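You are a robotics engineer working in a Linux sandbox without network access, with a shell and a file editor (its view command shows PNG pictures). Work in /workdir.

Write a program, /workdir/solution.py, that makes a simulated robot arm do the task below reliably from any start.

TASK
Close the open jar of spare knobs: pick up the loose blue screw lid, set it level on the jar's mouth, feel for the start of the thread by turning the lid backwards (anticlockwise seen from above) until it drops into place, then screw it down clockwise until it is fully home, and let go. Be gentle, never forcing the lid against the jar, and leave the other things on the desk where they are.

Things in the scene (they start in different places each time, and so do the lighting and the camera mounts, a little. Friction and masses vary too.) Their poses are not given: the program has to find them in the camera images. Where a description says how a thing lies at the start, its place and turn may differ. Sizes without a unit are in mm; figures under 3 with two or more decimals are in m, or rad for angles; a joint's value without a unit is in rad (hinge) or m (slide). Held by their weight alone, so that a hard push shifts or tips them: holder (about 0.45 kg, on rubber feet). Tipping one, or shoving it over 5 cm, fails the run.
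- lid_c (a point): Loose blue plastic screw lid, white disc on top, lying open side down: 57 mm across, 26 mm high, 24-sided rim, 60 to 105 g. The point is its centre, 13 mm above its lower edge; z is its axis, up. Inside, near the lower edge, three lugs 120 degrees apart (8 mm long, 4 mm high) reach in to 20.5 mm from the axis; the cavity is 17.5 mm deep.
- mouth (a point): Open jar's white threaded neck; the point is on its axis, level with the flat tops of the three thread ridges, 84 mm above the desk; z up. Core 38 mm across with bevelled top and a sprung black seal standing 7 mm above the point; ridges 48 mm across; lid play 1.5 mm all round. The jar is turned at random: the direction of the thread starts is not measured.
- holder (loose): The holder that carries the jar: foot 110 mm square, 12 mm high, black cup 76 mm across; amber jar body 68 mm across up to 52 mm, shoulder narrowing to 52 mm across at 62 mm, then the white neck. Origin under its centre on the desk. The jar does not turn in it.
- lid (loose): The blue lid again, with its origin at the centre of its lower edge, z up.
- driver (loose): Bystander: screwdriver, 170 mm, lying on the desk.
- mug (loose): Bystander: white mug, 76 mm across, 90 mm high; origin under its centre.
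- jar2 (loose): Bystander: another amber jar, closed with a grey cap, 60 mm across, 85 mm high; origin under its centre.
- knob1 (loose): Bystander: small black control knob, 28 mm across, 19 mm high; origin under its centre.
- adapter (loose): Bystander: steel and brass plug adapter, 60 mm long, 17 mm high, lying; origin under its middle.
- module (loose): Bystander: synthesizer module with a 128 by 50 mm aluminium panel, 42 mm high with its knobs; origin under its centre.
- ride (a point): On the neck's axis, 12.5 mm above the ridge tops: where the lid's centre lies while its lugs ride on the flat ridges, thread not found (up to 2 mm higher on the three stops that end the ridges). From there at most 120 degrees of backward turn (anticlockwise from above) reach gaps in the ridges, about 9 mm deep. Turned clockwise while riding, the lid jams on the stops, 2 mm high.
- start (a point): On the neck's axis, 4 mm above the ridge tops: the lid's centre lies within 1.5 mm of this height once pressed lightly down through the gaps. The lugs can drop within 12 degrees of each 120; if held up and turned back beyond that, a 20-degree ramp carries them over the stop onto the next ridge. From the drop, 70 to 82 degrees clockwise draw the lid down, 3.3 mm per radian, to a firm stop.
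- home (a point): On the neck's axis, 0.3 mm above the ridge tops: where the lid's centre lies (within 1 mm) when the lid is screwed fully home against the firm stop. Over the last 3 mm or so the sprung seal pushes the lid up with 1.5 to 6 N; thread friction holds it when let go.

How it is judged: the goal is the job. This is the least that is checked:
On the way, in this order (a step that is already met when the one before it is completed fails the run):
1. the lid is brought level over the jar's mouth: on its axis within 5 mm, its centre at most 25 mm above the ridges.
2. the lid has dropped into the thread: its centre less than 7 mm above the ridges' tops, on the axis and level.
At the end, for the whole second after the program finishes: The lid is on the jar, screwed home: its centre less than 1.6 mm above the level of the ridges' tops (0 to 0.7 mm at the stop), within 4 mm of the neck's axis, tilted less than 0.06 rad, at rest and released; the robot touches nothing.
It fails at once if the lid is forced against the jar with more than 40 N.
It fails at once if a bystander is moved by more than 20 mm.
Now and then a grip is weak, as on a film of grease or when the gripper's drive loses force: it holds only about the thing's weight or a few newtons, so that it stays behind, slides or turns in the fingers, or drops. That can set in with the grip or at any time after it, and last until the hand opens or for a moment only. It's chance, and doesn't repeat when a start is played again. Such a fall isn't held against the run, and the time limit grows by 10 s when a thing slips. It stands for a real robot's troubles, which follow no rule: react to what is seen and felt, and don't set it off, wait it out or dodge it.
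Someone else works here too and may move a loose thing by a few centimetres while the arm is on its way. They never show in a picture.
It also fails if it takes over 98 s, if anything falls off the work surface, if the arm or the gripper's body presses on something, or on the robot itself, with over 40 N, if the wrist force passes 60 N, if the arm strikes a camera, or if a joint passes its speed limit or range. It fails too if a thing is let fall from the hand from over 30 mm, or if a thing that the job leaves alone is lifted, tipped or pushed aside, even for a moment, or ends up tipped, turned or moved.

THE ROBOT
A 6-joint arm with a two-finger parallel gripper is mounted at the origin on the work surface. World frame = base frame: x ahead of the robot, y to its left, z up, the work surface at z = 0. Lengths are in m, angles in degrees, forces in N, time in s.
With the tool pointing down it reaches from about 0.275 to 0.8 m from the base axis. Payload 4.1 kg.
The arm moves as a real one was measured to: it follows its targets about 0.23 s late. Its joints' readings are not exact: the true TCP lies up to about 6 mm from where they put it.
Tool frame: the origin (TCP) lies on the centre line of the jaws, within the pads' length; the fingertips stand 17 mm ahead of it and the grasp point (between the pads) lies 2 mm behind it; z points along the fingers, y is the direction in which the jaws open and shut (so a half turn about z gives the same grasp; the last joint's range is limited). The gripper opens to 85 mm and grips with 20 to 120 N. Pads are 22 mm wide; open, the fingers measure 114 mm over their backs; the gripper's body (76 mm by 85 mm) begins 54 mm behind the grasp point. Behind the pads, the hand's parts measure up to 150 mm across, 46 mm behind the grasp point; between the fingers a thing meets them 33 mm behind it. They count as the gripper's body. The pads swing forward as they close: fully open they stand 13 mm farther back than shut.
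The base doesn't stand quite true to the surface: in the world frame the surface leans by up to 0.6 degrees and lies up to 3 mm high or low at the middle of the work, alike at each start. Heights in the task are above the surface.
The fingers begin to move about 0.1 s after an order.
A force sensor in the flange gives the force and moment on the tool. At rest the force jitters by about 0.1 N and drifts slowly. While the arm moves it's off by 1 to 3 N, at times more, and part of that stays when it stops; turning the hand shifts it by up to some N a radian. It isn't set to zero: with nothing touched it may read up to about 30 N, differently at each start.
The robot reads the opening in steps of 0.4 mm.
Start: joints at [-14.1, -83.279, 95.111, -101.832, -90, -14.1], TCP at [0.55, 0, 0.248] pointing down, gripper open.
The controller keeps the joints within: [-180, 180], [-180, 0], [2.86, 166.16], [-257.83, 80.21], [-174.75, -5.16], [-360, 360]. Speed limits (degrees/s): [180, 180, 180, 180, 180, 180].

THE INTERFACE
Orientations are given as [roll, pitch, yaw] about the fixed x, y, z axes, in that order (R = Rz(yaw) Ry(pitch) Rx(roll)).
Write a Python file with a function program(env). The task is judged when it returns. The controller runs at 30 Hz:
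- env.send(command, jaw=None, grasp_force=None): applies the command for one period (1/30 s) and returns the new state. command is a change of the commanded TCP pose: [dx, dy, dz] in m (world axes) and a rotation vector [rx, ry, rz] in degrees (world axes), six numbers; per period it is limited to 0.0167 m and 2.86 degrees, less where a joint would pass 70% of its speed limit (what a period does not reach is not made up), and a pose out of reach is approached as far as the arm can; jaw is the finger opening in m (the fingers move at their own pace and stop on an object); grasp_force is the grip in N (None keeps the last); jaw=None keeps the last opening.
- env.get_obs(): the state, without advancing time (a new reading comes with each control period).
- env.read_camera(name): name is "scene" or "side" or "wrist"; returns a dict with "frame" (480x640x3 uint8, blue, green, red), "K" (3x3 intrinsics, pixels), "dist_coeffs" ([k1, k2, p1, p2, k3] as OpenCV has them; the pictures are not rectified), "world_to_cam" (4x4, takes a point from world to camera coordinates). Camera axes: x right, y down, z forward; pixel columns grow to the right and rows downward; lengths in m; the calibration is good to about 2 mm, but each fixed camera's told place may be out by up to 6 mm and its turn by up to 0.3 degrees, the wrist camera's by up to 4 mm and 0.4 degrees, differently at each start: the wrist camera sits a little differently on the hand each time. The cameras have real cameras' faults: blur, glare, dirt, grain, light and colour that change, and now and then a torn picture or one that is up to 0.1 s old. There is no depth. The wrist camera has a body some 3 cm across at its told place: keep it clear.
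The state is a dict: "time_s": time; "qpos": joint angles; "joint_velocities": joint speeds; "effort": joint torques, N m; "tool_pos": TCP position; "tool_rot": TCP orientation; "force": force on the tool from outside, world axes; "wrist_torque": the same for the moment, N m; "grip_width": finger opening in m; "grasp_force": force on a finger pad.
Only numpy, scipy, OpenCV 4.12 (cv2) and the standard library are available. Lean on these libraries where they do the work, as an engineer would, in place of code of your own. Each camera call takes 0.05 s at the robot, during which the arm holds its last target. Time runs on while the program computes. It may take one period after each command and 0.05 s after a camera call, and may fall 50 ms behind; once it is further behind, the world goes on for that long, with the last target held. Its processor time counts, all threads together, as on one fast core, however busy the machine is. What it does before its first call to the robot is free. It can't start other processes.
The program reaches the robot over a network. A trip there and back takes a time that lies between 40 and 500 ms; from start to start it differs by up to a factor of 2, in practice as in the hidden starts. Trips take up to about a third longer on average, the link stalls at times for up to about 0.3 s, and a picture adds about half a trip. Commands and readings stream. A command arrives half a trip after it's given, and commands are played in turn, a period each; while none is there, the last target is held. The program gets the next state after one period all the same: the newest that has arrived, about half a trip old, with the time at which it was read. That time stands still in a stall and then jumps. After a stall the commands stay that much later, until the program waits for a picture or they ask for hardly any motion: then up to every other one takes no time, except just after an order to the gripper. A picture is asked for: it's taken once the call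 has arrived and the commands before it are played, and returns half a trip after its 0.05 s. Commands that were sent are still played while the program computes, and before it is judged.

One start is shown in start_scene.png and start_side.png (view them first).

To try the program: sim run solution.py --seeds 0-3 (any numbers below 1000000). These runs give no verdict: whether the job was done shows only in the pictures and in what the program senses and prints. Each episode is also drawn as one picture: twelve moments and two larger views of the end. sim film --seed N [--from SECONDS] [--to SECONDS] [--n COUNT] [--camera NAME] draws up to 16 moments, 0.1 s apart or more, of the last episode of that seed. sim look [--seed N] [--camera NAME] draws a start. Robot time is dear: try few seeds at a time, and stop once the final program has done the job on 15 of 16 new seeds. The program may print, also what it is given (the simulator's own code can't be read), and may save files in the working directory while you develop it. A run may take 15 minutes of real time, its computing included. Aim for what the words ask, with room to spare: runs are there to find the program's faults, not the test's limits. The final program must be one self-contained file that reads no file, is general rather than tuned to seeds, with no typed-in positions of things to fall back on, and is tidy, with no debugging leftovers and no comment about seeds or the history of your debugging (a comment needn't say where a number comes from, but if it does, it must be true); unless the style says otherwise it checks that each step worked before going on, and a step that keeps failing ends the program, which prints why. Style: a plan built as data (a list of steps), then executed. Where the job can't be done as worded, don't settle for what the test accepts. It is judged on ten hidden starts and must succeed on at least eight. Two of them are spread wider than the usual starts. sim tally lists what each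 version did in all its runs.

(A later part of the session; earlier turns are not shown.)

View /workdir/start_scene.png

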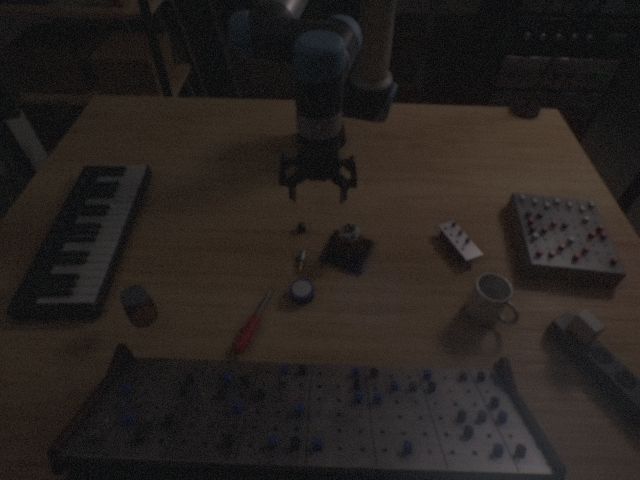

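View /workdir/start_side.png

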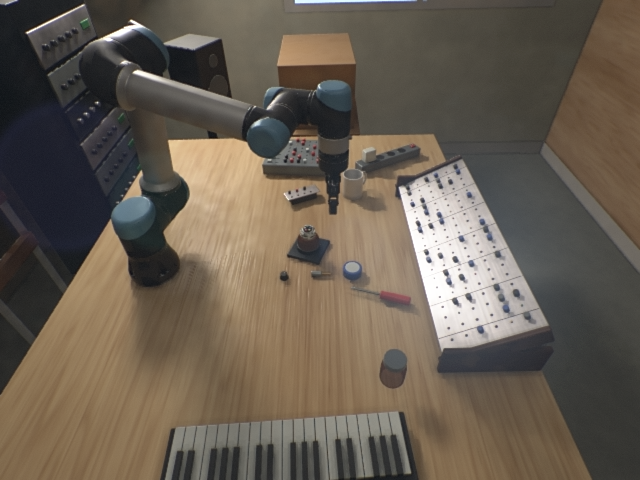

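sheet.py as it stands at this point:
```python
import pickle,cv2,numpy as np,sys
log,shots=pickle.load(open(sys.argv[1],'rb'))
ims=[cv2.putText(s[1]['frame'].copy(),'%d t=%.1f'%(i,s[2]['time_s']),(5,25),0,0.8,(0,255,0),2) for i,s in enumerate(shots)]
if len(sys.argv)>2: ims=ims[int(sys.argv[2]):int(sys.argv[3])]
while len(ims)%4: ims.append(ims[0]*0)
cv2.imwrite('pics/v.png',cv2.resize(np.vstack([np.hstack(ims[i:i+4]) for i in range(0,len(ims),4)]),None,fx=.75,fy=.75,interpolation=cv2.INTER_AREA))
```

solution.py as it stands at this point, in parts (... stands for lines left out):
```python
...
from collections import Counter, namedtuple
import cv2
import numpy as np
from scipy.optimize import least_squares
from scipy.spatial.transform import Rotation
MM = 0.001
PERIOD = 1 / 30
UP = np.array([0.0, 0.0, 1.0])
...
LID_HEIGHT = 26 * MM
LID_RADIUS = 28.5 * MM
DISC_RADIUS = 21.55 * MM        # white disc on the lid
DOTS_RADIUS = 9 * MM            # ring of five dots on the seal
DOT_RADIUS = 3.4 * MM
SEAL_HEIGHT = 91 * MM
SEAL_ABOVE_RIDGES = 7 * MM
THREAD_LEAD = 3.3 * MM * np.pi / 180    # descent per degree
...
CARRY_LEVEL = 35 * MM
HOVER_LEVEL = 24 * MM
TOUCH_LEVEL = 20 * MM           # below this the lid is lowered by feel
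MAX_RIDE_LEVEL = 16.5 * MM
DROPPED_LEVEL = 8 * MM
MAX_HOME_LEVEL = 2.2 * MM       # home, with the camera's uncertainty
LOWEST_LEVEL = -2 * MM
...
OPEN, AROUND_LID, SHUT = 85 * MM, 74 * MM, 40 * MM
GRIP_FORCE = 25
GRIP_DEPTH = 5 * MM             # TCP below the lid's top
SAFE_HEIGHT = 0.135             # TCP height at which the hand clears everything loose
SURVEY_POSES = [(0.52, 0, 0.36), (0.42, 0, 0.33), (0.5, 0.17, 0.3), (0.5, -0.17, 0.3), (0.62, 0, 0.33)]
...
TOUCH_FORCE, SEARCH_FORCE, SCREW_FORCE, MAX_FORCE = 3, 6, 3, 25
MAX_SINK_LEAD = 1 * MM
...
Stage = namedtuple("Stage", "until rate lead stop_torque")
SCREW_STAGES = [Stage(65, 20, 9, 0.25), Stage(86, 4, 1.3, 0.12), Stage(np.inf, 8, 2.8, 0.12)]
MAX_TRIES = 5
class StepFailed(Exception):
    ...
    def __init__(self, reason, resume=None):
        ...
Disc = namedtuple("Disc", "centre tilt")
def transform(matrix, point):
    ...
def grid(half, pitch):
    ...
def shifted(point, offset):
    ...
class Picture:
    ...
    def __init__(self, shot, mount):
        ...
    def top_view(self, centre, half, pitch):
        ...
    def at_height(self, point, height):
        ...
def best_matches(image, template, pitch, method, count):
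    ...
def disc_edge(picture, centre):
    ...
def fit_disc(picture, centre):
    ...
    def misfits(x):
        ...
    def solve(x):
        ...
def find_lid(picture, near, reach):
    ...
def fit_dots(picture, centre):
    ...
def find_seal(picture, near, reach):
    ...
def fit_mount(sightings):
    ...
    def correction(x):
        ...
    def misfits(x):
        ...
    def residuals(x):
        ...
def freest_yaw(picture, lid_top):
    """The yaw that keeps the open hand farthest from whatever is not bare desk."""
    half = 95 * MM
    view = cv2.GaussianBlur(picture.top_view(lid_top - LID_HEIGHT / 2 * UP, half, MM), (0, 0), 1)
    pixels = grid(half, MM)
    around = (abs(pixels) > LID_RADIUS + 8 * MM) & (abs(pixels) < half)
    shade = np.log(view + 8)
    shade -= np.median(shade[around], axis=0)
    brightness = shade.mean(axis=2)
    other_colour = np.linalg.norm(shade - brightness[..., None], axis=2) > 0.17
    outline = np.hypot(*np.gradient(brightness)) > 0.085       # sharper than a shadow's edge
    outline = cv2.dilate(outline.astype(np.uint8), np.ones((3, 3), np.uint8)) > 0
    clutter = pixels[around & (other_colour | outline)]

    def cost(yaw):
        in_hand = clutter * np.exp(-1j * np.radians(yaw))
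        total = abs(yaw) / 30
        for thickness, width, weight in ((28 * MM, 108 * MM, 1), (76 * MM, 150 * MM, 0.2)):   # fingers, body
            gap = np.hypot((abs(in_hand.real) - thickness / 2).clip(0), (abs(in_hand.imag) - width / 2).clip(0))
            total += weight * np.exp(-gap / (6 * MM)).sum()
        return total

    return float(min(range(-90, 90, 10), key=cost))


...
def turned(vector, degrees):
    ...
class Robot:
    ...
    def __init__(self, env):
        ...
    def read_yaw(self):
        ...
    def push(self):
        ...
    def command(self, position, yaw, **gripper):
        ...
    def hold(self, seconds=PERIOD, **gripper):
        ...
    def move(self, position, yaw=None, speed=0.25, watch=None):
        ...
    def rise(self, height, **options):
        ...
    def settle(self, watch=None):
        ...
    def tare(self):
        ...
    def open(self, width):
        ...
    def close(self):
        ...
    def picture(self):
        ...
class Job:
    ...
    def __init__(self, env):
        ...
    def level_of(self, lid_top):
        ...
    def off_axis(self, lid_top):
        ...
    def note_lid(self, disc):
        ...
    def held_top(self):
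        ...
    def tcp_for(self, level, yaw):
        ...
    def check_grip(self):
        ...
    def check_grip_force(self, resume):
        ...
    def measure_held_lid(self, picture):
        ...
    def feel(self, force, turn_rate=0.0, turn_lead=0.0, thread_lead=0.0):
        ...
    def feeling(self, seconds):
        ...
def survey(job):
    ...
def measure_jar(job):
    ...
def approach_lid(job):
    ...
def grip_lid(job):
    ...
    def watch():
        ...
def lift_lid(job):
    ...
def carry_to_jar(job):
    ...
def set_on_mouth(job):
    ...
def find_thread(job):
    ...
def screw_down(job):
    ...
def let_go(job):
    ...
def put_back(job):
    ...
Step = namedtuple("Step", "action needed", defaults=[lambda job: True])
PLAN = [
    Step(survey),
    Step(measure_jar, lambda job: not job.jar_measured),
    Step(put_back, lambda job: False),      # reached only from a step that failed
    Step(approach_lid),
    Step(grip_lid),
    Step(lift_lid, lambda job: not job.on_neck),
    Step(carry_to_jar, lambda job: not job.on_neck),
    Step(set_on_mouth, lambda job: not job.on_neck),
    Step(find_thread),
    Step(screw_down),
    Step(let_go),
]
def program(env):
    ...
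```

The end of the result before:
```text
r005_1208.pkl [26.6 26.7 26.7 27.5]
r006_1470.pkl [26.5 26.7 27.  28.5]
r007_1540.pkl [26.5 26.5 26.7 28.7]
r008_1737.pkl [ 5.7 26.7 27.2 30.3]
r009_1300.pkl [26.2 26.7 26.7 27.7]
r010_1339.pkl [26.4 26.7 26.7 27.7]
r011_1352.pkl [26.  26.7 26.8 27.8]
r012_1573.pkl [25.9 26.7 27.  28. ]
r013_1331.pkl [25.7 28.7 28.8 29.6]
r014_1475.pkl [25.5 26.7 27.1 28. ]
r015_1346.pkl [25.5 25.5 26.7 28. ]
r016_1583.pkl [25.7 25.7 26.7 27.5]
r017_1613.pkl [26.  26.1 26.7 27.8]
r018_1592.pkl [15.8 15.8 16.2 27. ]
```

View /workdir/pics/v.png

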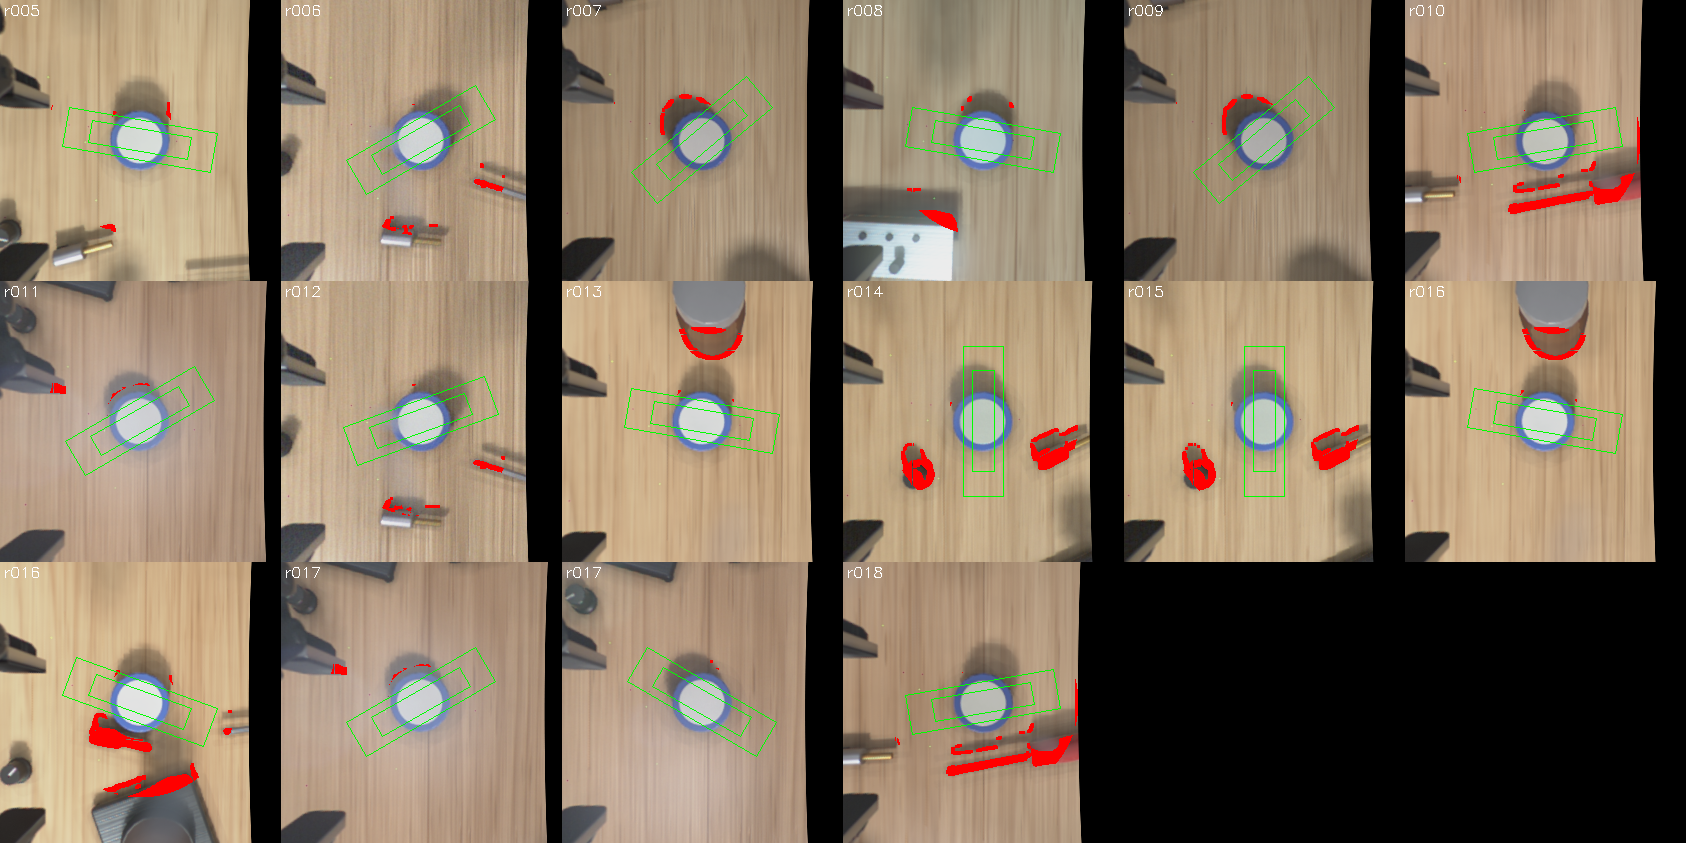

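```bash
cd /workdir; python3 - <<'E'
s=open('solution.py').read()
def rep(a,b):
    global s
    assert s.count(a)==1,a
    s=s.replace(a,b)
rep('''    outline = np.hypot(*np.gradient(brightness)) > 0.085       # sharper than a shadow's edge
''','''    beyond_lid_shadow = abs(pixels) > LID_RADIUS + LID_HEIGHT
    outline = (np.hypot(*np.gradient(brightness)) > 0.085) & beyond_lid_shadow
''')
open('solution.py','w').write(s)
E
sed -n '/^# -* moving/,$p' solution.py
```

```text
# ---------------------------------------------------------------- moving

def turned(vector, degrees):
    return Rotation.from_euler("z", degrees, degrees=True).apply(vector)


class Robot:
    """The arm with its tool pointing down: a commanded position and an unwrapped yaw."""

    def __init__(self, env):
        self.env = env
        self.state = env.get_obs()
        self.position = np.array(self.state["tool_pos"], float)
        self.yaw = float(self.state["tool_rot"][2])
        self.mount = np.eye(4)
        self.zero = 0.0

    @property
    def read_yaw(self):
        return self.yaw + (self.state["tool_rot"][2] - self.yaw + 180) % 360 - 180

    @property
    def push(self):
        """Upward force on the tool, since the last tare."""
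        return self.state["force"][2] - self.zero

    def command(self, position, yaw, **gripper):
        self.state = self.env.send([*(position - self.position), 0, 0, yaw - self.yaw], **gripper)
        self.position, self.yaw = np.array(position), yaw

    def hold(self, seconds=PERIOD, **gripper):
        for _ in range(round(seconds / PERIOD)):
            self.command(self.position, self.yaw, **gripper)

    def move(self, position, yaw=None, speed=0.25, watch=None):
        """A straight move with gentle ramps; `watch` is called after every period."""
        start, start_yaw = self.position, self.yaw
        shift, turn = position - start, 0.0 if yaw is None else yaw - start_yaw
        cruise = int(max(np.linalg.norm(shift) / speed, abs(turn) / 80) / PERIOD) + 1
        pace = np.convolve(np.ones(cruise), np.ones(8))
        for part in np.cumsum(pace) / pace.sum():
            self.command(start + part * shift, start_yaw + part * turn)
            if watch:
                watch()

    def rise(self, height, **options):
        if self.position[2] < height - 5 * MM:
            self.move(np.r_[self.position[:2], height], **options)

    def settle(self, watch=None):
        """Wait until the arm is at rest; if that is not at its target, take the target from it."""
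        for _ in range(round(3 / PERIOD)):
            self.hold()
            if watch:
                watch()
            if (np.linalg.norm(self.state["tool_pos"] - self.position) < 1.5 * MM
                    and abs(self.read_yaw - self.yaw) < 1.5
                    and np.abs(self.state["joint_velocities"]).max() < 0.5):
                return
        self.position, self.yaw = np.array(self.state["tool_pos"]), self.read_yaw

    def tare(self):
        pushes = []
        for _ in range(6):
            self.hold()
            pushes.append(self.push)
        self.zero += np.mean(pushes)

    def open(self, width):
        for _ in range(round(2 / PERIOD)):
            self.hold(jaw=width)
            if self.state["grip_width"] > width - 3 * MM:
                return

    def close(self):
        """Bring the fingers softly up to the lid, then grip and wait for them to stop."""
        for width in np.arange(2 * LID_RADIUS + 5 * MM, 2 * LID_RADIUS - 4 * MM, -0.6 * MM):
            self.hold(jaw=width, grasp_force=GRIP_FORCE)
        widths = []
        for _ in range(round(2 / PERIOD)):
            self.hold(jaw=SHUT)
            widths.append(self.state["grip_width"])
            if len(widths) > 12 and widths[-8] < 2 * LID_RADIUS + 3 * MM and np.ptp(widths[-8:]) < 0.5 * MM:
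                return

    def picture(self):
        self.settle()
        return Picture(self.env.read_camera("wrist"), self.mount)


class Job:
    """What is known of the lid and the jar, and the moves made with the lid in hand."""

    def __init__(self, env):
        self.robot = Robot(env)
        self.attempt = 0            # earlier failures of the running step
        self.seal = None            # centre of the seal's top
        self.jar_measured = False
        self.lid_top = None         # where the lid's top was last seen lying
        self.lid_rest = None        # where its top was when it last lay flat on the desk
        self.in_hand = None         # the lid's top from the TCP, at zero yaw
        self.on_neck = False
        self.screwed = 0.0          # degrees that the hand has turned since the drop

    def level_of(self, lid_top):
        return lid_top[2] - LID_HEIGHT / 2 - (self.seal[2] - SEAL_ABOVE_RIDGES)

    def off_axis(self, lid_top):
        return np.linalg.norm((lid_top - self.seal)[:2])

    def note_lid(self, disc):
        """Record where the loose lid lies: in the thread, on the ridges, or elsewhere."""
        top = self.lid_top = disc.centre
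        level, off_axis = self.level_of(top), self.off_axis(top)
        in_thread = 2 * LOWEST_LEVEL < level < DROPPED_LEVEL and off_axis < LID_RADIUS
        self.on_neck = in_thread or (level < MAX_RIDE_LEVEL and off_axis < 3.5 * MM and disc.tilt < 6)
        if in_thread and off_axis > 2 * MM:
            self.seal = np.r_[top[:2], self.seal[2]]
        if self.lid_rest is None or (disc.tilt < 3.5 and abs(top[2] - self.lid_rest[2]) < 6 * MM):
            self.lid_rest = top

    def held_top(self):
        """Where the lid's top is now, if it has not moved in the fingers."""
        return self.robot.state["tool_pos"] + turned(self.in_hand, self.robot.read_yaw)

    def tcp_for(self, level, yaw):
        """The TCP position that puts the held lid on the neck's axis at `level`."""
        return self.seal + (level - self.level_of(self.seal)) * UP - turned(self.in_hand, yaw)

    def check_grip(self):
        if abs(self.robot.state["grip_width"] - 2 * LID_RADIUS) > 3 * MM:
            raise StepFailed("the lid is not between the fingers", grip_lid if self.on_neck else survey)

    def check_grip_force(self, resume):
        self.check_grip()
        if self.robot.state["grasp_force"] < 0.8 * GRIP_FORCE:
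            raise StepFailed("the grip is weak", resume)

    def measure_held_lid(self, picture):
        """Update `in_hand`; returns the disc and how far it has moved in the fingers."""
        expected = self.held_top()
        disc = find_lid(picture, expected, 25 * MM) or find_lid(self.robot.picture(), expected, 25 * MM)
        if not disc:
            self.check_grip()
            raise StepFailed("the lid is not seen in the hand", grip_lid if self.on_neck else put_back)
        self.in_hand = turned(disc.centre - self.robot.state["tool_pos"], -self.robot.read_yaw)
        return disc, np.linalg.norm(disc.centre - expected)

    def feel(self, force, turn_rate=0.0, turn_lead=0.0, thread_lead=0.0):
        """One period of pressing the lid on the neck with `force`, turning about the neck's axis."""
        robot = self.robot
        self.check_grip_force(grip_lid)
        push = robot.push
        if abs(push) > MAX_FORCE:
            robot.move(robot.position + np.sign(push) * 2 * MM * UP)
            raise StepFailed(f"the lid bears on the jar with {push:.0f} N", grip_lid)
        ahead = (robot.yaw - robot.read_yaw) * np.sign(turn_rate)
        turn = np.sign(turn_rate) * np.clip(turn_lead - ahead, 0, abs(turn_rate) * PERIOD)
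        free = push < TOUCH_FORCE < force
        climb = -2.5 * MM if free else 0.15 * MM * (push - force)
        target = self.tcp_for(LOWEST_LEVEL, robot.yaw + turn)
        height = max(robot.position[2] + climb * PERIOD + turn * thread_lead,
                     min(robot.position[2], robot.state["tool_pos"][2] - MAX_SINK_LEAD), target[2])
        robot.command(np.r_[target[:2], height], robot.yaw + turn)

    def feeling(self, seconds):
        """Yields the lid's level and whether it bears on the neck, for `seconds` at most."""
        for _ in range(round(seconds / PERIOD)):
            yield self.level_of(self.held_top()), self.robot.push > TOUCH_FORCE


# ---------------------------------------------------------------- steps

def survey(job):
    """Find the lid, and the jar unless it is known, from high above the desk."""
    robot = job.robot
    robot.open(OPEN)
    robot.rise(SAFE_HEIGHT)
    job.on_neck, job.lid_top = False, None
    for pose in SURVEY_POSES:
        robot.move(np.array(pose), 0.0)
        picture = robot.picture()
        if job.lid_top is None:
            for height in (LID_HEIGHT, SEAL_HEIGHT + 20 * MM):
                disc = find_lid(picture, np.r_[pose[:2], height], 0.36)
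                if disc:
                    job.lid_top = disc.centre
                    break
        if job.seal is None:
            seal = find_seal(picture, np.r_[pose[:2], SEAL_HEIGHT], 0.33)
            job.seal = None if seal is None else picture.at_height(seal, SEAL_HEIGHT)
        if job.lid_top is not None and job.seal is not None:
            return
    raise StepFailed("the jar is not seen" if job.seal is None else "no lid is seen lying top up")


def measure_jar(job):
    """See the seal from three sides: that gives both its place and the camera mount's error."""
    robot = job.robot
    sightings = []
    for yaw, back in ((90, 0), (0, 60 * MM), (-90, 0)):
        yaw += 25.0 * job.attempt
        robot.move(np.r_[job.seal[:2], SAFE_HEIGHT] - turned([back, 0, 0], yaw), yaw)
        picture = robot.picture()
        seal = find_seal(picture, job.seal, 70 * MM)
        if seal is None:
            job.seal = None
            raise StepFailed("the seal is not seen from close by", survey)
        job.seal = seal
        sightings.append((picture, seal))
    mount, seal, misfit = fit_mount(sightings)
    if misfit > 0.6 * MM:
        raise StepFailed("the views of the seal do not agree")
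    robot.mount, job.seal, job.jar_measured = mount, seal, True


def approach_lid(job):
    """Look straight down on the lid, then bring the hand over it, turned clear of its neighbours."""
    robot = job.robot
    robot.hold(jaw=AROUND_LID)
    height = max(SAFE_HEIGHT, job.lid_top[2] + 50 * MM)
    robot.rise(height)
    robot.move(np.r_[job.lid_top[:2] - [55 * MM, -20 * MM], height], 0.0)
    picture = robot.picture()
    disc = find_lid(picture, job.lid_top, 70 * MM)
    if not disc:
        raise StepFailed("the lid is not seen from close by", survey)
    job.lid_top = disc.centre
    robot.move(np.r_[disc.centre[:2], height], freest_yaw(picture, disc.centre))
    robot.move(disc.centre + 28 * MM * UP, speed=0.15)


def grip_lid(job):
    """Take a last look, lower the open fingers around the lid and close them."""
    robot = job.robot
    robot.open(AROUND_LID)
    if job.on_neck:
        job.lid_top = job.held_top()
        if abs(robot.yaw) > 135:
            robot.move(robot.position + 35 * MM * UP)
            robot.move(robot.position, robot.yaw - np.copysign(180, robot.yaw))
    disc = find_lid(robot.picture(), job.lid_top, 60 * MM)
    if not disc:
        raise StepFailed("the lid is not seen under the hand", survey)
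    top = disc.centre
    job.note_lid(disc)
    if np.linalg.norm((top - robot.position)[:2]) > 6 * MM:
        raise StepFailed("the lid has been moved", approach_lid)

    def watch():
        if robot.push > 10:
            robot.move(top + 30 * MM * UP)
            raise StepFailed("the fingers met something", approach_lid)

    robot.tare()
    robot.move(np.r_[top[:2], robot.position[2]])
    robot.move(top - GRIP_DEPTH * UP, speed=0.035, watch=watch)
    robot.settle(watch)
    robot.tare()
    robot.close()
    job.in_hand = GRIP_DEPTH * UP
    job.check_grip_force(grip_lid)


def lift_lid(job):
    """Lift the lid a little and see that it has come along."""
    robot = job.robot
    robot.move(robot.position + 15 * MM * UP, speed=0.08)
    disc, slip = job.measure_held_lid(robot.picture())
    if disc.tilt > 5:
        raise StepFailed("the lid is askew in the fingers", put_back)
    if slip > 3 * MM:
        raise StepFailed("the lid slips in the fingers", put_back)
    job.check_grip_force(put_back)


def carry_to_jar(job):
    """Stop short of the jar, where the camera sees the seal past the lid, and look at both."""
    robot = job.robot
    job.on_neck = False
    yaw = 30.0 * job.attempt - 30
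    robot.rise(job.tcp_for(CARRY_LEVEL, yaw)[2], watch=job.check_grip)
    for back in (65 * MM, 115 * MM):
        robot.move(job.tcp_for(CARRY_LEVEL, yaw) - turned([back, 0, 0], yaw), yaw, watch=job.check_grip)
        picture = robot.picture()
        job.check_grip()
        disc, _ = job.measure_held_lid(picture)
        if disc.tilt > 8:
            raise StepFailed("the lid is askew in the fingers", put_back)
        seal = find_seal(picture, job.seal, 70 * MM)
        if seal is not None:
            break
    else:
        raise StepFailed("the seal is not seen past the lid")
    seal = picture.at_height(seal, job.seal[2])
    moved, job.seal = job.off_axis(seal), seal
    if moved > 10 * MM:
        raise StepFailed("the jar has been moved")


def set_on_mouth(job):
    """Centre the lid over the neck and lower it until it bears."""
    robot = job.robot
    robot.move(job.tcp_for(CARRY_LEVEL, robot.yaw), speed=0.15, watch=job.check_grip)
    robot.move(job.tcp_for(HOVER_LEVEL, robot.yaw), speed=0.05, watch=job.check_grip)
    job.measure_held_lid(robot.picture())
    job.check_grip()
    robot.tare()
    robot.move(job.tcp_for(TOUCH_LEVEL, robot.yaw), speed=0.02)
    job.on_neck, job.screwed = True, 0.0
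    for level, bears in job.feeling(15):
        if bears and level > MAX_RIDE_LEVEL:
            raise StepFailed("the lid does not go over the neck", carry_to_jar)
        if bears or level < DROPPED_LEVEL:
            return
        job.feel(SEARCH_FORCE)
    raise StepFailed("the lid does not reach the neck", grip_lid)


def find_thread(job):
    """Turn backwards while the lid bears on the ridges; let it sink whenever it does not."""
    robot = job.robot
    first_yaw, pace = robot.yaw, 0.3
    for level, bears in job.feeling(35):
        if level < DROPPED_LEVEL and (bears or level < LOWEST_LEVEL + MM):
            break
        if robot.yaw - first_yaw > 150:
            raise StepFailed("the lid does not drop into the thread", grip_lid)
        if bears:
            job.screwed = 0.0
        # The ramps lift the lid: ease off at once when the force builds, and pick up again slowly.
        pace = min(pace + PERIOD / 1.5, np.clip((13 - robot.push) / 5, 0.25, 1))
        job.feel(SEARCH_FORCE, turn_rate=17 * pace if bears else 0, turn_lead=7)
    disc, slip = job.measure_held_lid(robot.picture())
    if slip > 2.5 * MM:
        raise StepFailed("the lid slips in the fingers", grip_lid)
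    if job.level_of(disc.centre) > DROPPED_LEVEL:
        raise StepFailed("the lid is not down in the thread", grip_lid)


def screw_down(job):
    """Follow the thread clockwise, slowly where the stop may come, until the torque rises."""
    robot = job.robot
    first_yaw, screwed_before = robot.yaw, job.screwed
    readings = []
    for level, _ in job.feeling(35):
        stage = next(stage for stage in SCREW_STAGES if job.screwed < stage.until)
        # The sensor's zero wanders as the hand turns, so compare with the last few degrees only.
        readings.append((robot.read_yaw, robot.state["wrist_torque"][2]))
        recent = [torque for yaw, torque in readings if yaw < robot.read_yaw + 5]
        if np.mean(recent[-2:]) - np.percentile(recent, 30) > stage.stop_torque:
            break
        if first_yaw - robot.yaw > 92:
            raise StepFailed("no stop is felt: the lid turns in the fingers", grip_lid)
        job.feel(SCREW_FORCE, -stage.rate, stage.lead, THREAD_LEAD)
        job.screwed = screwed_before + first_yaw - robot.yaw
    else:
        raise StepFailed("no stop is reached", grip_lid)
    if job.screwed < 45 and level > MAX_HOME_LEVEL:
        robot.move(job.tcp_for(level + (first_yaw - robot.yaw) * THREAD_LEAD, first_yaw), first_yaw)
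        job.screwed = 0.0
        raise StepFailed("the lid jams early", grip_lid)
    robot.hold(0.4)


def let_go(job):
    """Open the fingers, see that the lid is home, and leave."""
    robot = job.robot
    robot.open(OPEN)
    disc = find_lid(robot.picture(), job.held_top(), 25 * MM)
    if not disc:
        raise StepFailed("the lid is not seen on the jar")
    level = job.level_of(disc.centre)
    if level > MAX_HOME_LEVEL or disc.tilt > 5:
        raise StepFailed(f"the lid stands {level / MM:.1f} mm high, tilted {disc.tilt:.1f} degrees", grip_lid)
    robot.move(robot.position + 60 * MM * UP, speed=0.15)
    robot.settle()
    print(f"The lid is home: seen {level / MM:.1f} mm above the ridges, tilted {disc.tilt:.1f} degrees.")


def put_back(job):
    """Lay a badly held lid down where it last lay flat, to grip it afresh."""
    robot = job.robot
    place = job.lid_rest - turned(job.in_hand, robot.yaw)
    if np.linalg.norm((place - robot.position)[:2]) > 15 * MM:
        robot.rise(SAFE_HEIGHT)
        robot.move(np.r_[place[:2], robot.position[2]], watch=job.check_grip)
    robot.move(place + 20 * MM * UP, speed=0.15)
    robot.settle()
    robot.tare()
    while robot.position[2] > place[2] + 2 * MM and robot.push < TOUCH_FORCE:
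        lowest = robot.state["tool_pos"][2] - 2.5 * MM
        robot.command(np.r_[place[:2], max(robot.position[2] - 0.25 * MM, lowest)], robot.yaw)
    robot.settle()
    robot.open(OPEN)
    job.lid_top, job.on_neck = job.lid_rest, False


# ---------------------------------------------------------------- the plan

Step = namedtuple("Step", "action needed", defaults=[lambda job: True])

PLAN = [
    Step(survey),
    Step(measure_jar, lambda job: not job.jar_measured),
    Step(put_back, lambda job: False),      # reached only from a step that failed
    Step(approach_lid),
    Step(grip_lid),
    Step(lift_lid, lambda job: not job.on_neck),
    Step(carry_to_jar, lambda job: not job.on_neck),
    Step(set_on_mouth, lambda job: not job.on_neck),
    Step(find_thread),
    Step(screw_down),
    Step(let_go),
]


def program(env):
    job = Job(env)
    actions = [step.action for step in PLAN]
    failures = Counter()
    index = 0
    while index < len(PLAN):
        action = actions[index]
        job.attempt = failures[action]
        try:
            action(job)
        except StepFailed as failure:
            failures[action] += 1
            print(f"{job.robot.state['time_s']:.1f} s, {action.__name__}: {failure}")
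            if failures[action] == MAX_TRIES:
                print(f"Giving up: {action.__name__} failed {MAX_TRIES} times.")
                if job.on_neck:
                    job.robot.open(OPEN)
                    job.robot.rise(SAFE_HEIGHT + 30 * MM)
                job.robot.settle()
                return
            index = actions.index(failure.resume or action)
        else:
            index += 1
            while index < len(PLAN) and not PLAN[index].needed(job):
                index += 1
```

```bash
cd /workdir; python3 - <<'E'
s=open('solution.py').read()
def rep(a,b):
    global s
    assert s.count(a)==1,a
    s=s.replace(a,b)
rep('''    robot.hold(jaw=AROUND_LID)
    height''','''    job.on_neck = False
    robot.hold(jaw=AROUND_LID)
    height''')
rep('''    job.measure_held_lid(robot.picture())
    job.check_grip()
    robot.tare()
''','''    disc, _ = job.measure_held_lid(robot.picture())
    job.note_lid(disc)
    if job.on_neck:
        raise StepFailed("the lid has slid down onto the neck", grip_lid)
    job.check_grip()
    robot.tare()
''')
rep('"""Record where the loose lid lies: in','"""Record where the lid is: in')
rep('''        """One period of pressing the lid on the neck with `force`, turning about the neck's axis."""
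''','''        """One period of pressing the lid on the neck with `force`, turning about the neck's axis.

        A lid that is to be pressed harder than a touch sinks quickly until it bears.
        """
''')
rep('''        free = push < TOUCH_FORCE < force
        climb = -2.5 * MM if free else 0.15 * MM * (push - force)
''','''        climb = -2.5 * MM if push < TOUCH_FORCE < force else 0.15 * MM * (push - force)
''')
rep('''        height = max(robot.position[2] + climb * PERIOD + turn * thread_lead,
                     min(robot.position[2], robot.state["tool_pos"][2] - MAX_SINK_LEAD), target[2])
''','''        lowest = max(target[2], min(robot.position[2], robot.state["tool_pos"][2] - MAX_SINK_LEAD))
        height = max(lowest, robot.position[2] + climb * PERIOD + turn * thread_lead)
''')
open('solution.py','w').write(s)
E
sim run solution.py --seeds 100-107
```

```text
seed 100: ran (54.91 s, 0.07 s of it while the program computed)
  peaks (forces smoothed over 0.04 s; joint_speed as a share of its limit): {'wrist_N': 13.74, 'joint_speed': 0.54}
  printed:
    The lid is home: seen -0.0 mm above the ridges, tilted 0.7 degrees.
seed 101: ran (46.67 s, 0.05 s of it while the program computed)
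  peaks (forces smoothed over 0.04 s; joint_speed as a share of its limit): {'wrist_N': 13.6, 'joint_speed': 0.48}
  printed:
    The lid is home: seen -0.2 mm above the ridges, tilted 0.3 degrees.
seed 102: ran (54.02 s, 0.05 s of it while the program computed)
  peaks (forces smoothed over 0.04 s; joint_speed as a share of its limit): {'wrist_N': 7.8, 'joint_speed': 0.45}; upsets: ['lid was moved 26 mm at 11.6 s']
  printed:
    39.0 s, find_thread: the lid is not down in the thread
    The lid is home: seen -0.3 mm above the ridges, tilted 0.4 degrees.
seed 103: ran (51.39 s, 0.07 s of it while the program computed)
  peaks (forces smoothed over 0.04 s; joint_speed as a share of its limit): {'wrist_N': 8.16, 'joint_speed': 0.46}; upsets: ['lid was moved 18 mm at 11.8 s']
  printed:
    The lid is home: seen 0.2 mm above the ridges, tilted 0.1 degrees.
seed 104: ran (49.98 s, 0.05 s of it while the program computed)
  peaks (forces smoothed over 0.04 s; joint_speed as a share of its limit): {'wrist_N': 8.07, 'joint_speed': 0.47}
  printed:
    The lid is home: seen -0.1 mm above the ridges, tilted 0.3 degrees.
seed 105: ran (48.26 s, 0.07 s of it while the program computed)
  peaks (forces smoothed over 0.04 s; joint_speed as a share of its limit): {'wrist_N': 8.47, 'joint_speed': 0.45}; upsets: ['lid was moved 29 mm at 11.7 s']
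  printed:
    The lid is home: seen 1.0 mm above the ridges, tilted 2.1 degrees.
seed 106: ran (54.54 s, 0.05 s of it while the program computed)
  peaks (forces smoothed over 0.04 s; joint_speed as a share of its limit): {'wrist_N': 14.04, 'joint_speed': 0.49}
  printed:
    The lid is home: seen 0.1 mm above the ridges, tilted 0.6 degrees.
seed 107: ran (52.49 s, 0.07 s of it while the program computed)
  peaks (forces smoothed over 0.04 s; joint_speed as a share of its limit): {'wrist_N': 11.53, 'joint_speed': 0.44}
  printed:
    28.1 s, set_on_mouth: the grip is weak
    The lid is home: seen -0.6 mm above the ridges, tilted 0.7 degrees.
seed 100 drawn, picture: /workdir/pics/film_28_100.png
seed 101 drawn, picture: /workdir/pics/film_28_101.png
seed 102 drawn, picture: /workdir/pics/film_28_102.png
seed 103 drawn, picture: /workdir/pics/film_28_103.png
seed 104 drawn, picture: /workdir/pics/film_28_104.png
seed 105 drawn, picture: /workdir/pics/film_28_105.png
seed 106 drawn, picture: /workdir/pics/film_28_106.png
seed 107 drawn, picture: /workdir/pics/film_28_107.png
8 run
```

View /workdir/pics/film_28_102.png

View /workdir/pics/film_28_105.png

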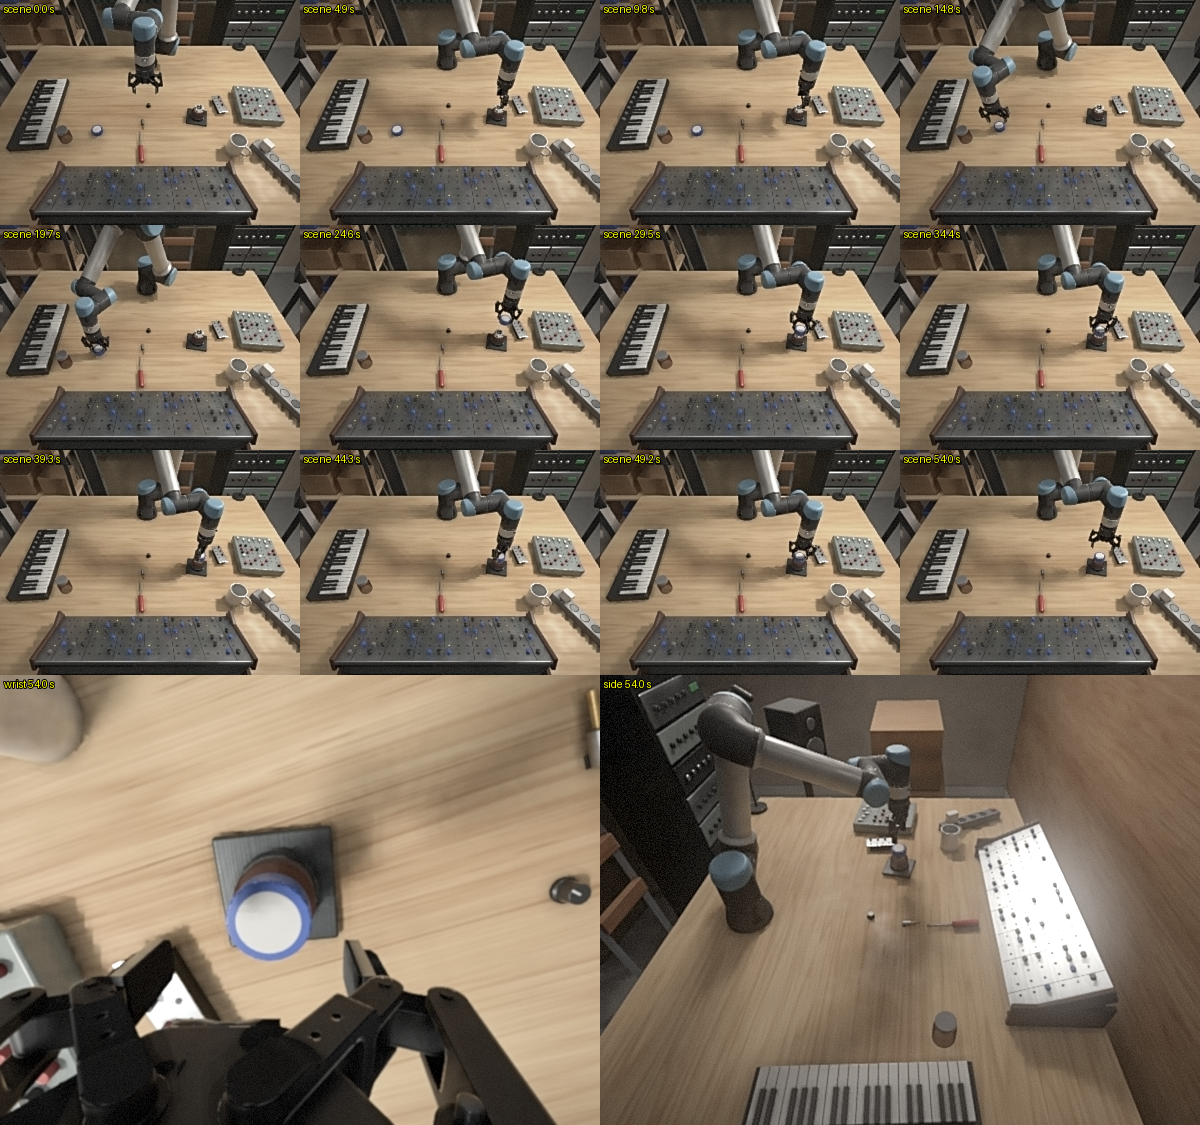

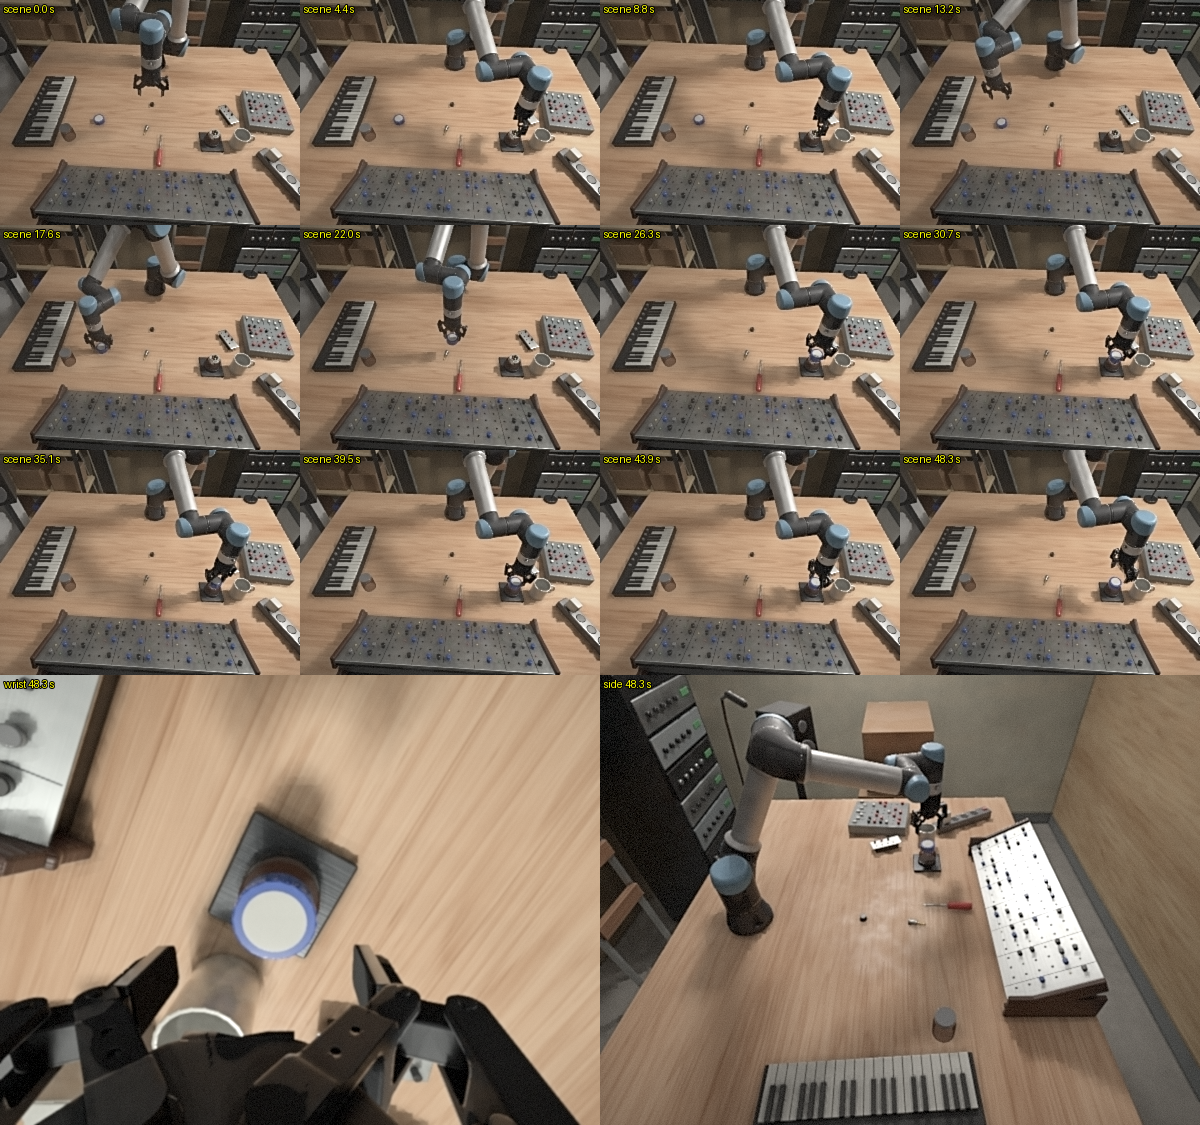

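```bash
cd /workdir; sim run solution.py --seeds 108-115; sim tally
```

```text
seed 108: ran (47.43 s, 0.06 s of it while the program computed)
  peaks (forces smoothed over 0.04 s; joint_speed as a share of its limit): {'wrist_N': 11.15, 'joint_speed': 0.47}; upsets: ['lid was moved 27 mm at 10.7 s']
  printed:
    The lid is home: seen -0.2 mm above the ridges, tilted 0.5 degrees.
seed 109: ran (46.13 s, 0.06 s of it while the program computed)
  peaks (forces smoothed over 0.04 s; joint_speed as a share of its limit): {'wrist_N': 12.87, 'joint_speed': 0.52}
  printed:
    The lid is home: seen -0.0 mm above the ridges, tilted 0.1 degrees.
seed 110: ran (46.52 s, 0.07 s of it while the program computed)
  peaks (forces smoothed over 0.04 s; joint_speed as a share of its limit): {'wrist_N': 8.72, 'joint_speed': 0.46}
  printed:
    The lid is home: seen -0.2 mm above the ridges, tilted 0.6 degrees.
seed 111: ran (45.42 s, 0.05 s of it while the program computed)
  peaks (forces smoothed over 0.04 s; joint_speed as a share of its limit): {'wrist_N': 11.73, 'joint_speed': 0.45}
  printed:
    The lid is home: seen -0.4 mm above the ridges, tilted 0.6 degrees.
seed 112: ran (50.28 s, 0.07 s of it while the program computed)
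  peaks (forces smoothed over 0.04 s; joint_speed as a share of its limit): {'wrist_N': 7.63, 'joint_speed': 0.44}
  printed:
    The lid is home: seen 0.2 mm above the ridges, tilted 0.9 degrees.
seed 113: ran (44.05 s, 0.06 s of it while the program computed)
  peaks (forces smoothed over 0.04 s; joint_speed as a share of its limit): {'wrist_N': 11.37, 'joint_speed': 0.6}
  printed:
    The lid is home: seen 0.4 mm above the ridges, tilted 0.5 degrees.
seed 114: ran (53.31 s, 0.05 s of it while the program computed)
  peaks (forces smoothed over 0.04 s; joint_speed as a share of its limit): {'wrist_N': 13.82, 'joint_speed': 0.53}
  printed:
    The lid is home: seen -0.4 mm above the ridges, tilted 1.1 degrees.
seed 115: ran (47.43 s, 0.05 s of it while the program computed)
  peaks (forces smoothed over 0.04 s; joint_speed as a share of its limit): {'wrist_N': 11.31, 'joint_speed': 0.47}
  printed:
    The lid is home: seen 0.9 mm above the ridges, tilted 0.6 degrees.
seed 108 drawn, picture: /workdir/pics/film_36_108.png
seed 109 drawn, picture: /workdir/pics/film_36_109.png
seed 110 drawn, picture: /workdir/pics/film_36_110.png
seed 111 drawn, picture: /workdir/pics/film_36_111.png
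seed 112 drawn, picture: /workdir/pics/film_36_112.png
seed 113 drawn, picture: /workdir/pics/film_36_113.png
seed 114 drawn, picture: /workdir/pics/film_36_114.png
seed 115 drawn, picture: /workdir/pics/film_36_115.png
8 run
version 1, probe.py: 2 runs, on seeds 1-2; peak wrist force 1 N, highest fall 0 mm, largest shift of a thing to be left alone 0 mm
version 2, dev.py: 2 runs, on seeds 2-3; peak wrist force 62 N, highest fall 0 mm, largest shift of a thing to be left alone 0 mm
version 3, dev.py: 2 runs, on seeds 2-3; peak wrist force 11 N, highest fall 0 mm, largest shift of a thing to be left alone 0 mm
version 4, dev.py: 4 runs, on seeds 4-7; peak wrist force 20 N, highest fall 0 mm, largest shift of a thing to be left alone 0 mm
version 5, dev.py: 6 runs, on seeds 5-6,8-11; peak wrist force 14 N, highest fall 0 mm, largest shift of a thing to be left alone 1 mm
version 6, i2.py: 1 runs, on seeds 11; peak wrist force 13 N, highest fall 1 mm, largest shift of a thing to be left alone 0 mm
version 7, i1.py: 1 runs, on seeds 10; peak wrist force 10 N, highest fall 71 mm, largest shift of a thing to be left alone 1 mm
version 8, i3.py: 1 runs, on seeds 9; peak wrist force 12 N, highest fall 0 mm, largest shift of a thing to be left alone 0 mm
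version 9, i4.py: 1 runs, on seeds 8; peak wrist force 10 N, highest fall 3 mm, largest shift of a thing to be left alone 0 mm
version 10, solution.py as it stands: 16 runs, on seeds 100-115; peak wrist force 14 N, highest fall 1 mm, largest shift of a thing to be left alone 0 mm
```

```bash
cd /workdir; python3 - <<'E'
import cv2,glob,numpy as np
fs=sorted(glob.glob('pics/film_28_1??.png')+glob.glob('pics/film_36_1??.png'))
ims=[cv2.putText(cv2.imread(f)[760:1060,110:440].copy(),f[-7:-4],(4,20),0,.7,(0,255,0),2) for f in fs]
cv2.imwrite('pics/v.png',np.vstack([np.hstack(ims[i:i+4]) for i in range(0,16,4)]))
E
mkdir -p dev && mv core.py e1.py e2.py fit*.py harness.py i?.py inject.py part_*.py plot.py probe.py sheet.py t*.py v.py dev.py data dev/; rm -rf __pycache__; ls
```

View /workdir/pics/v.png

```text
dev
pics
solution.py
start_scene.png
start_side.png
```

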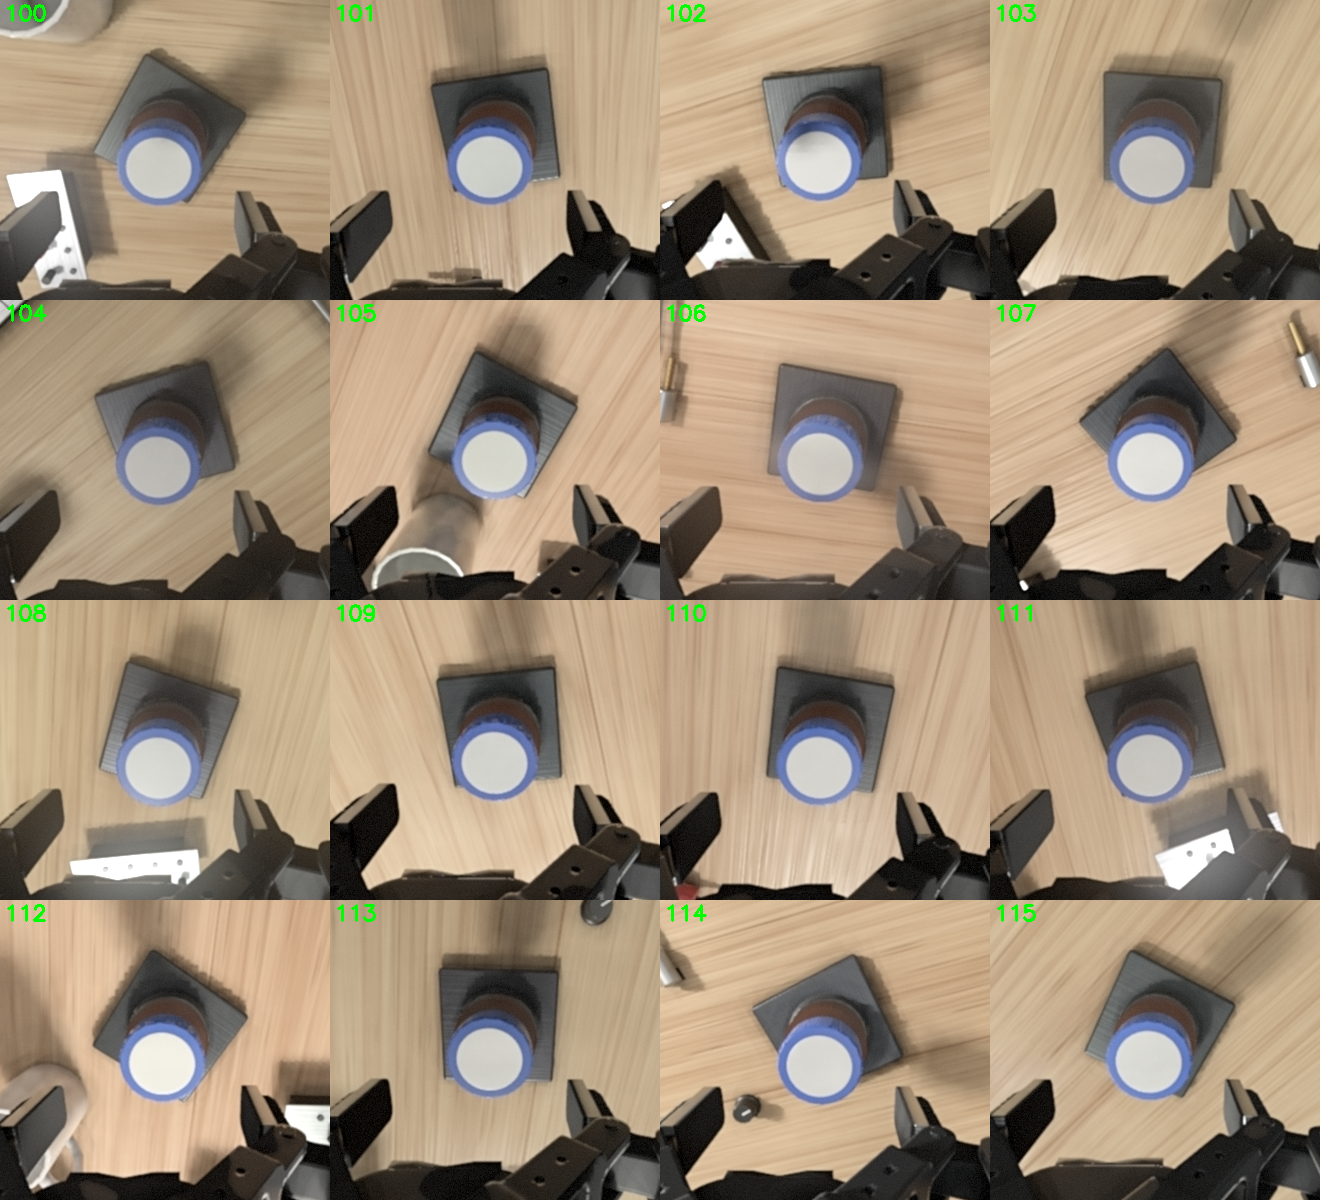

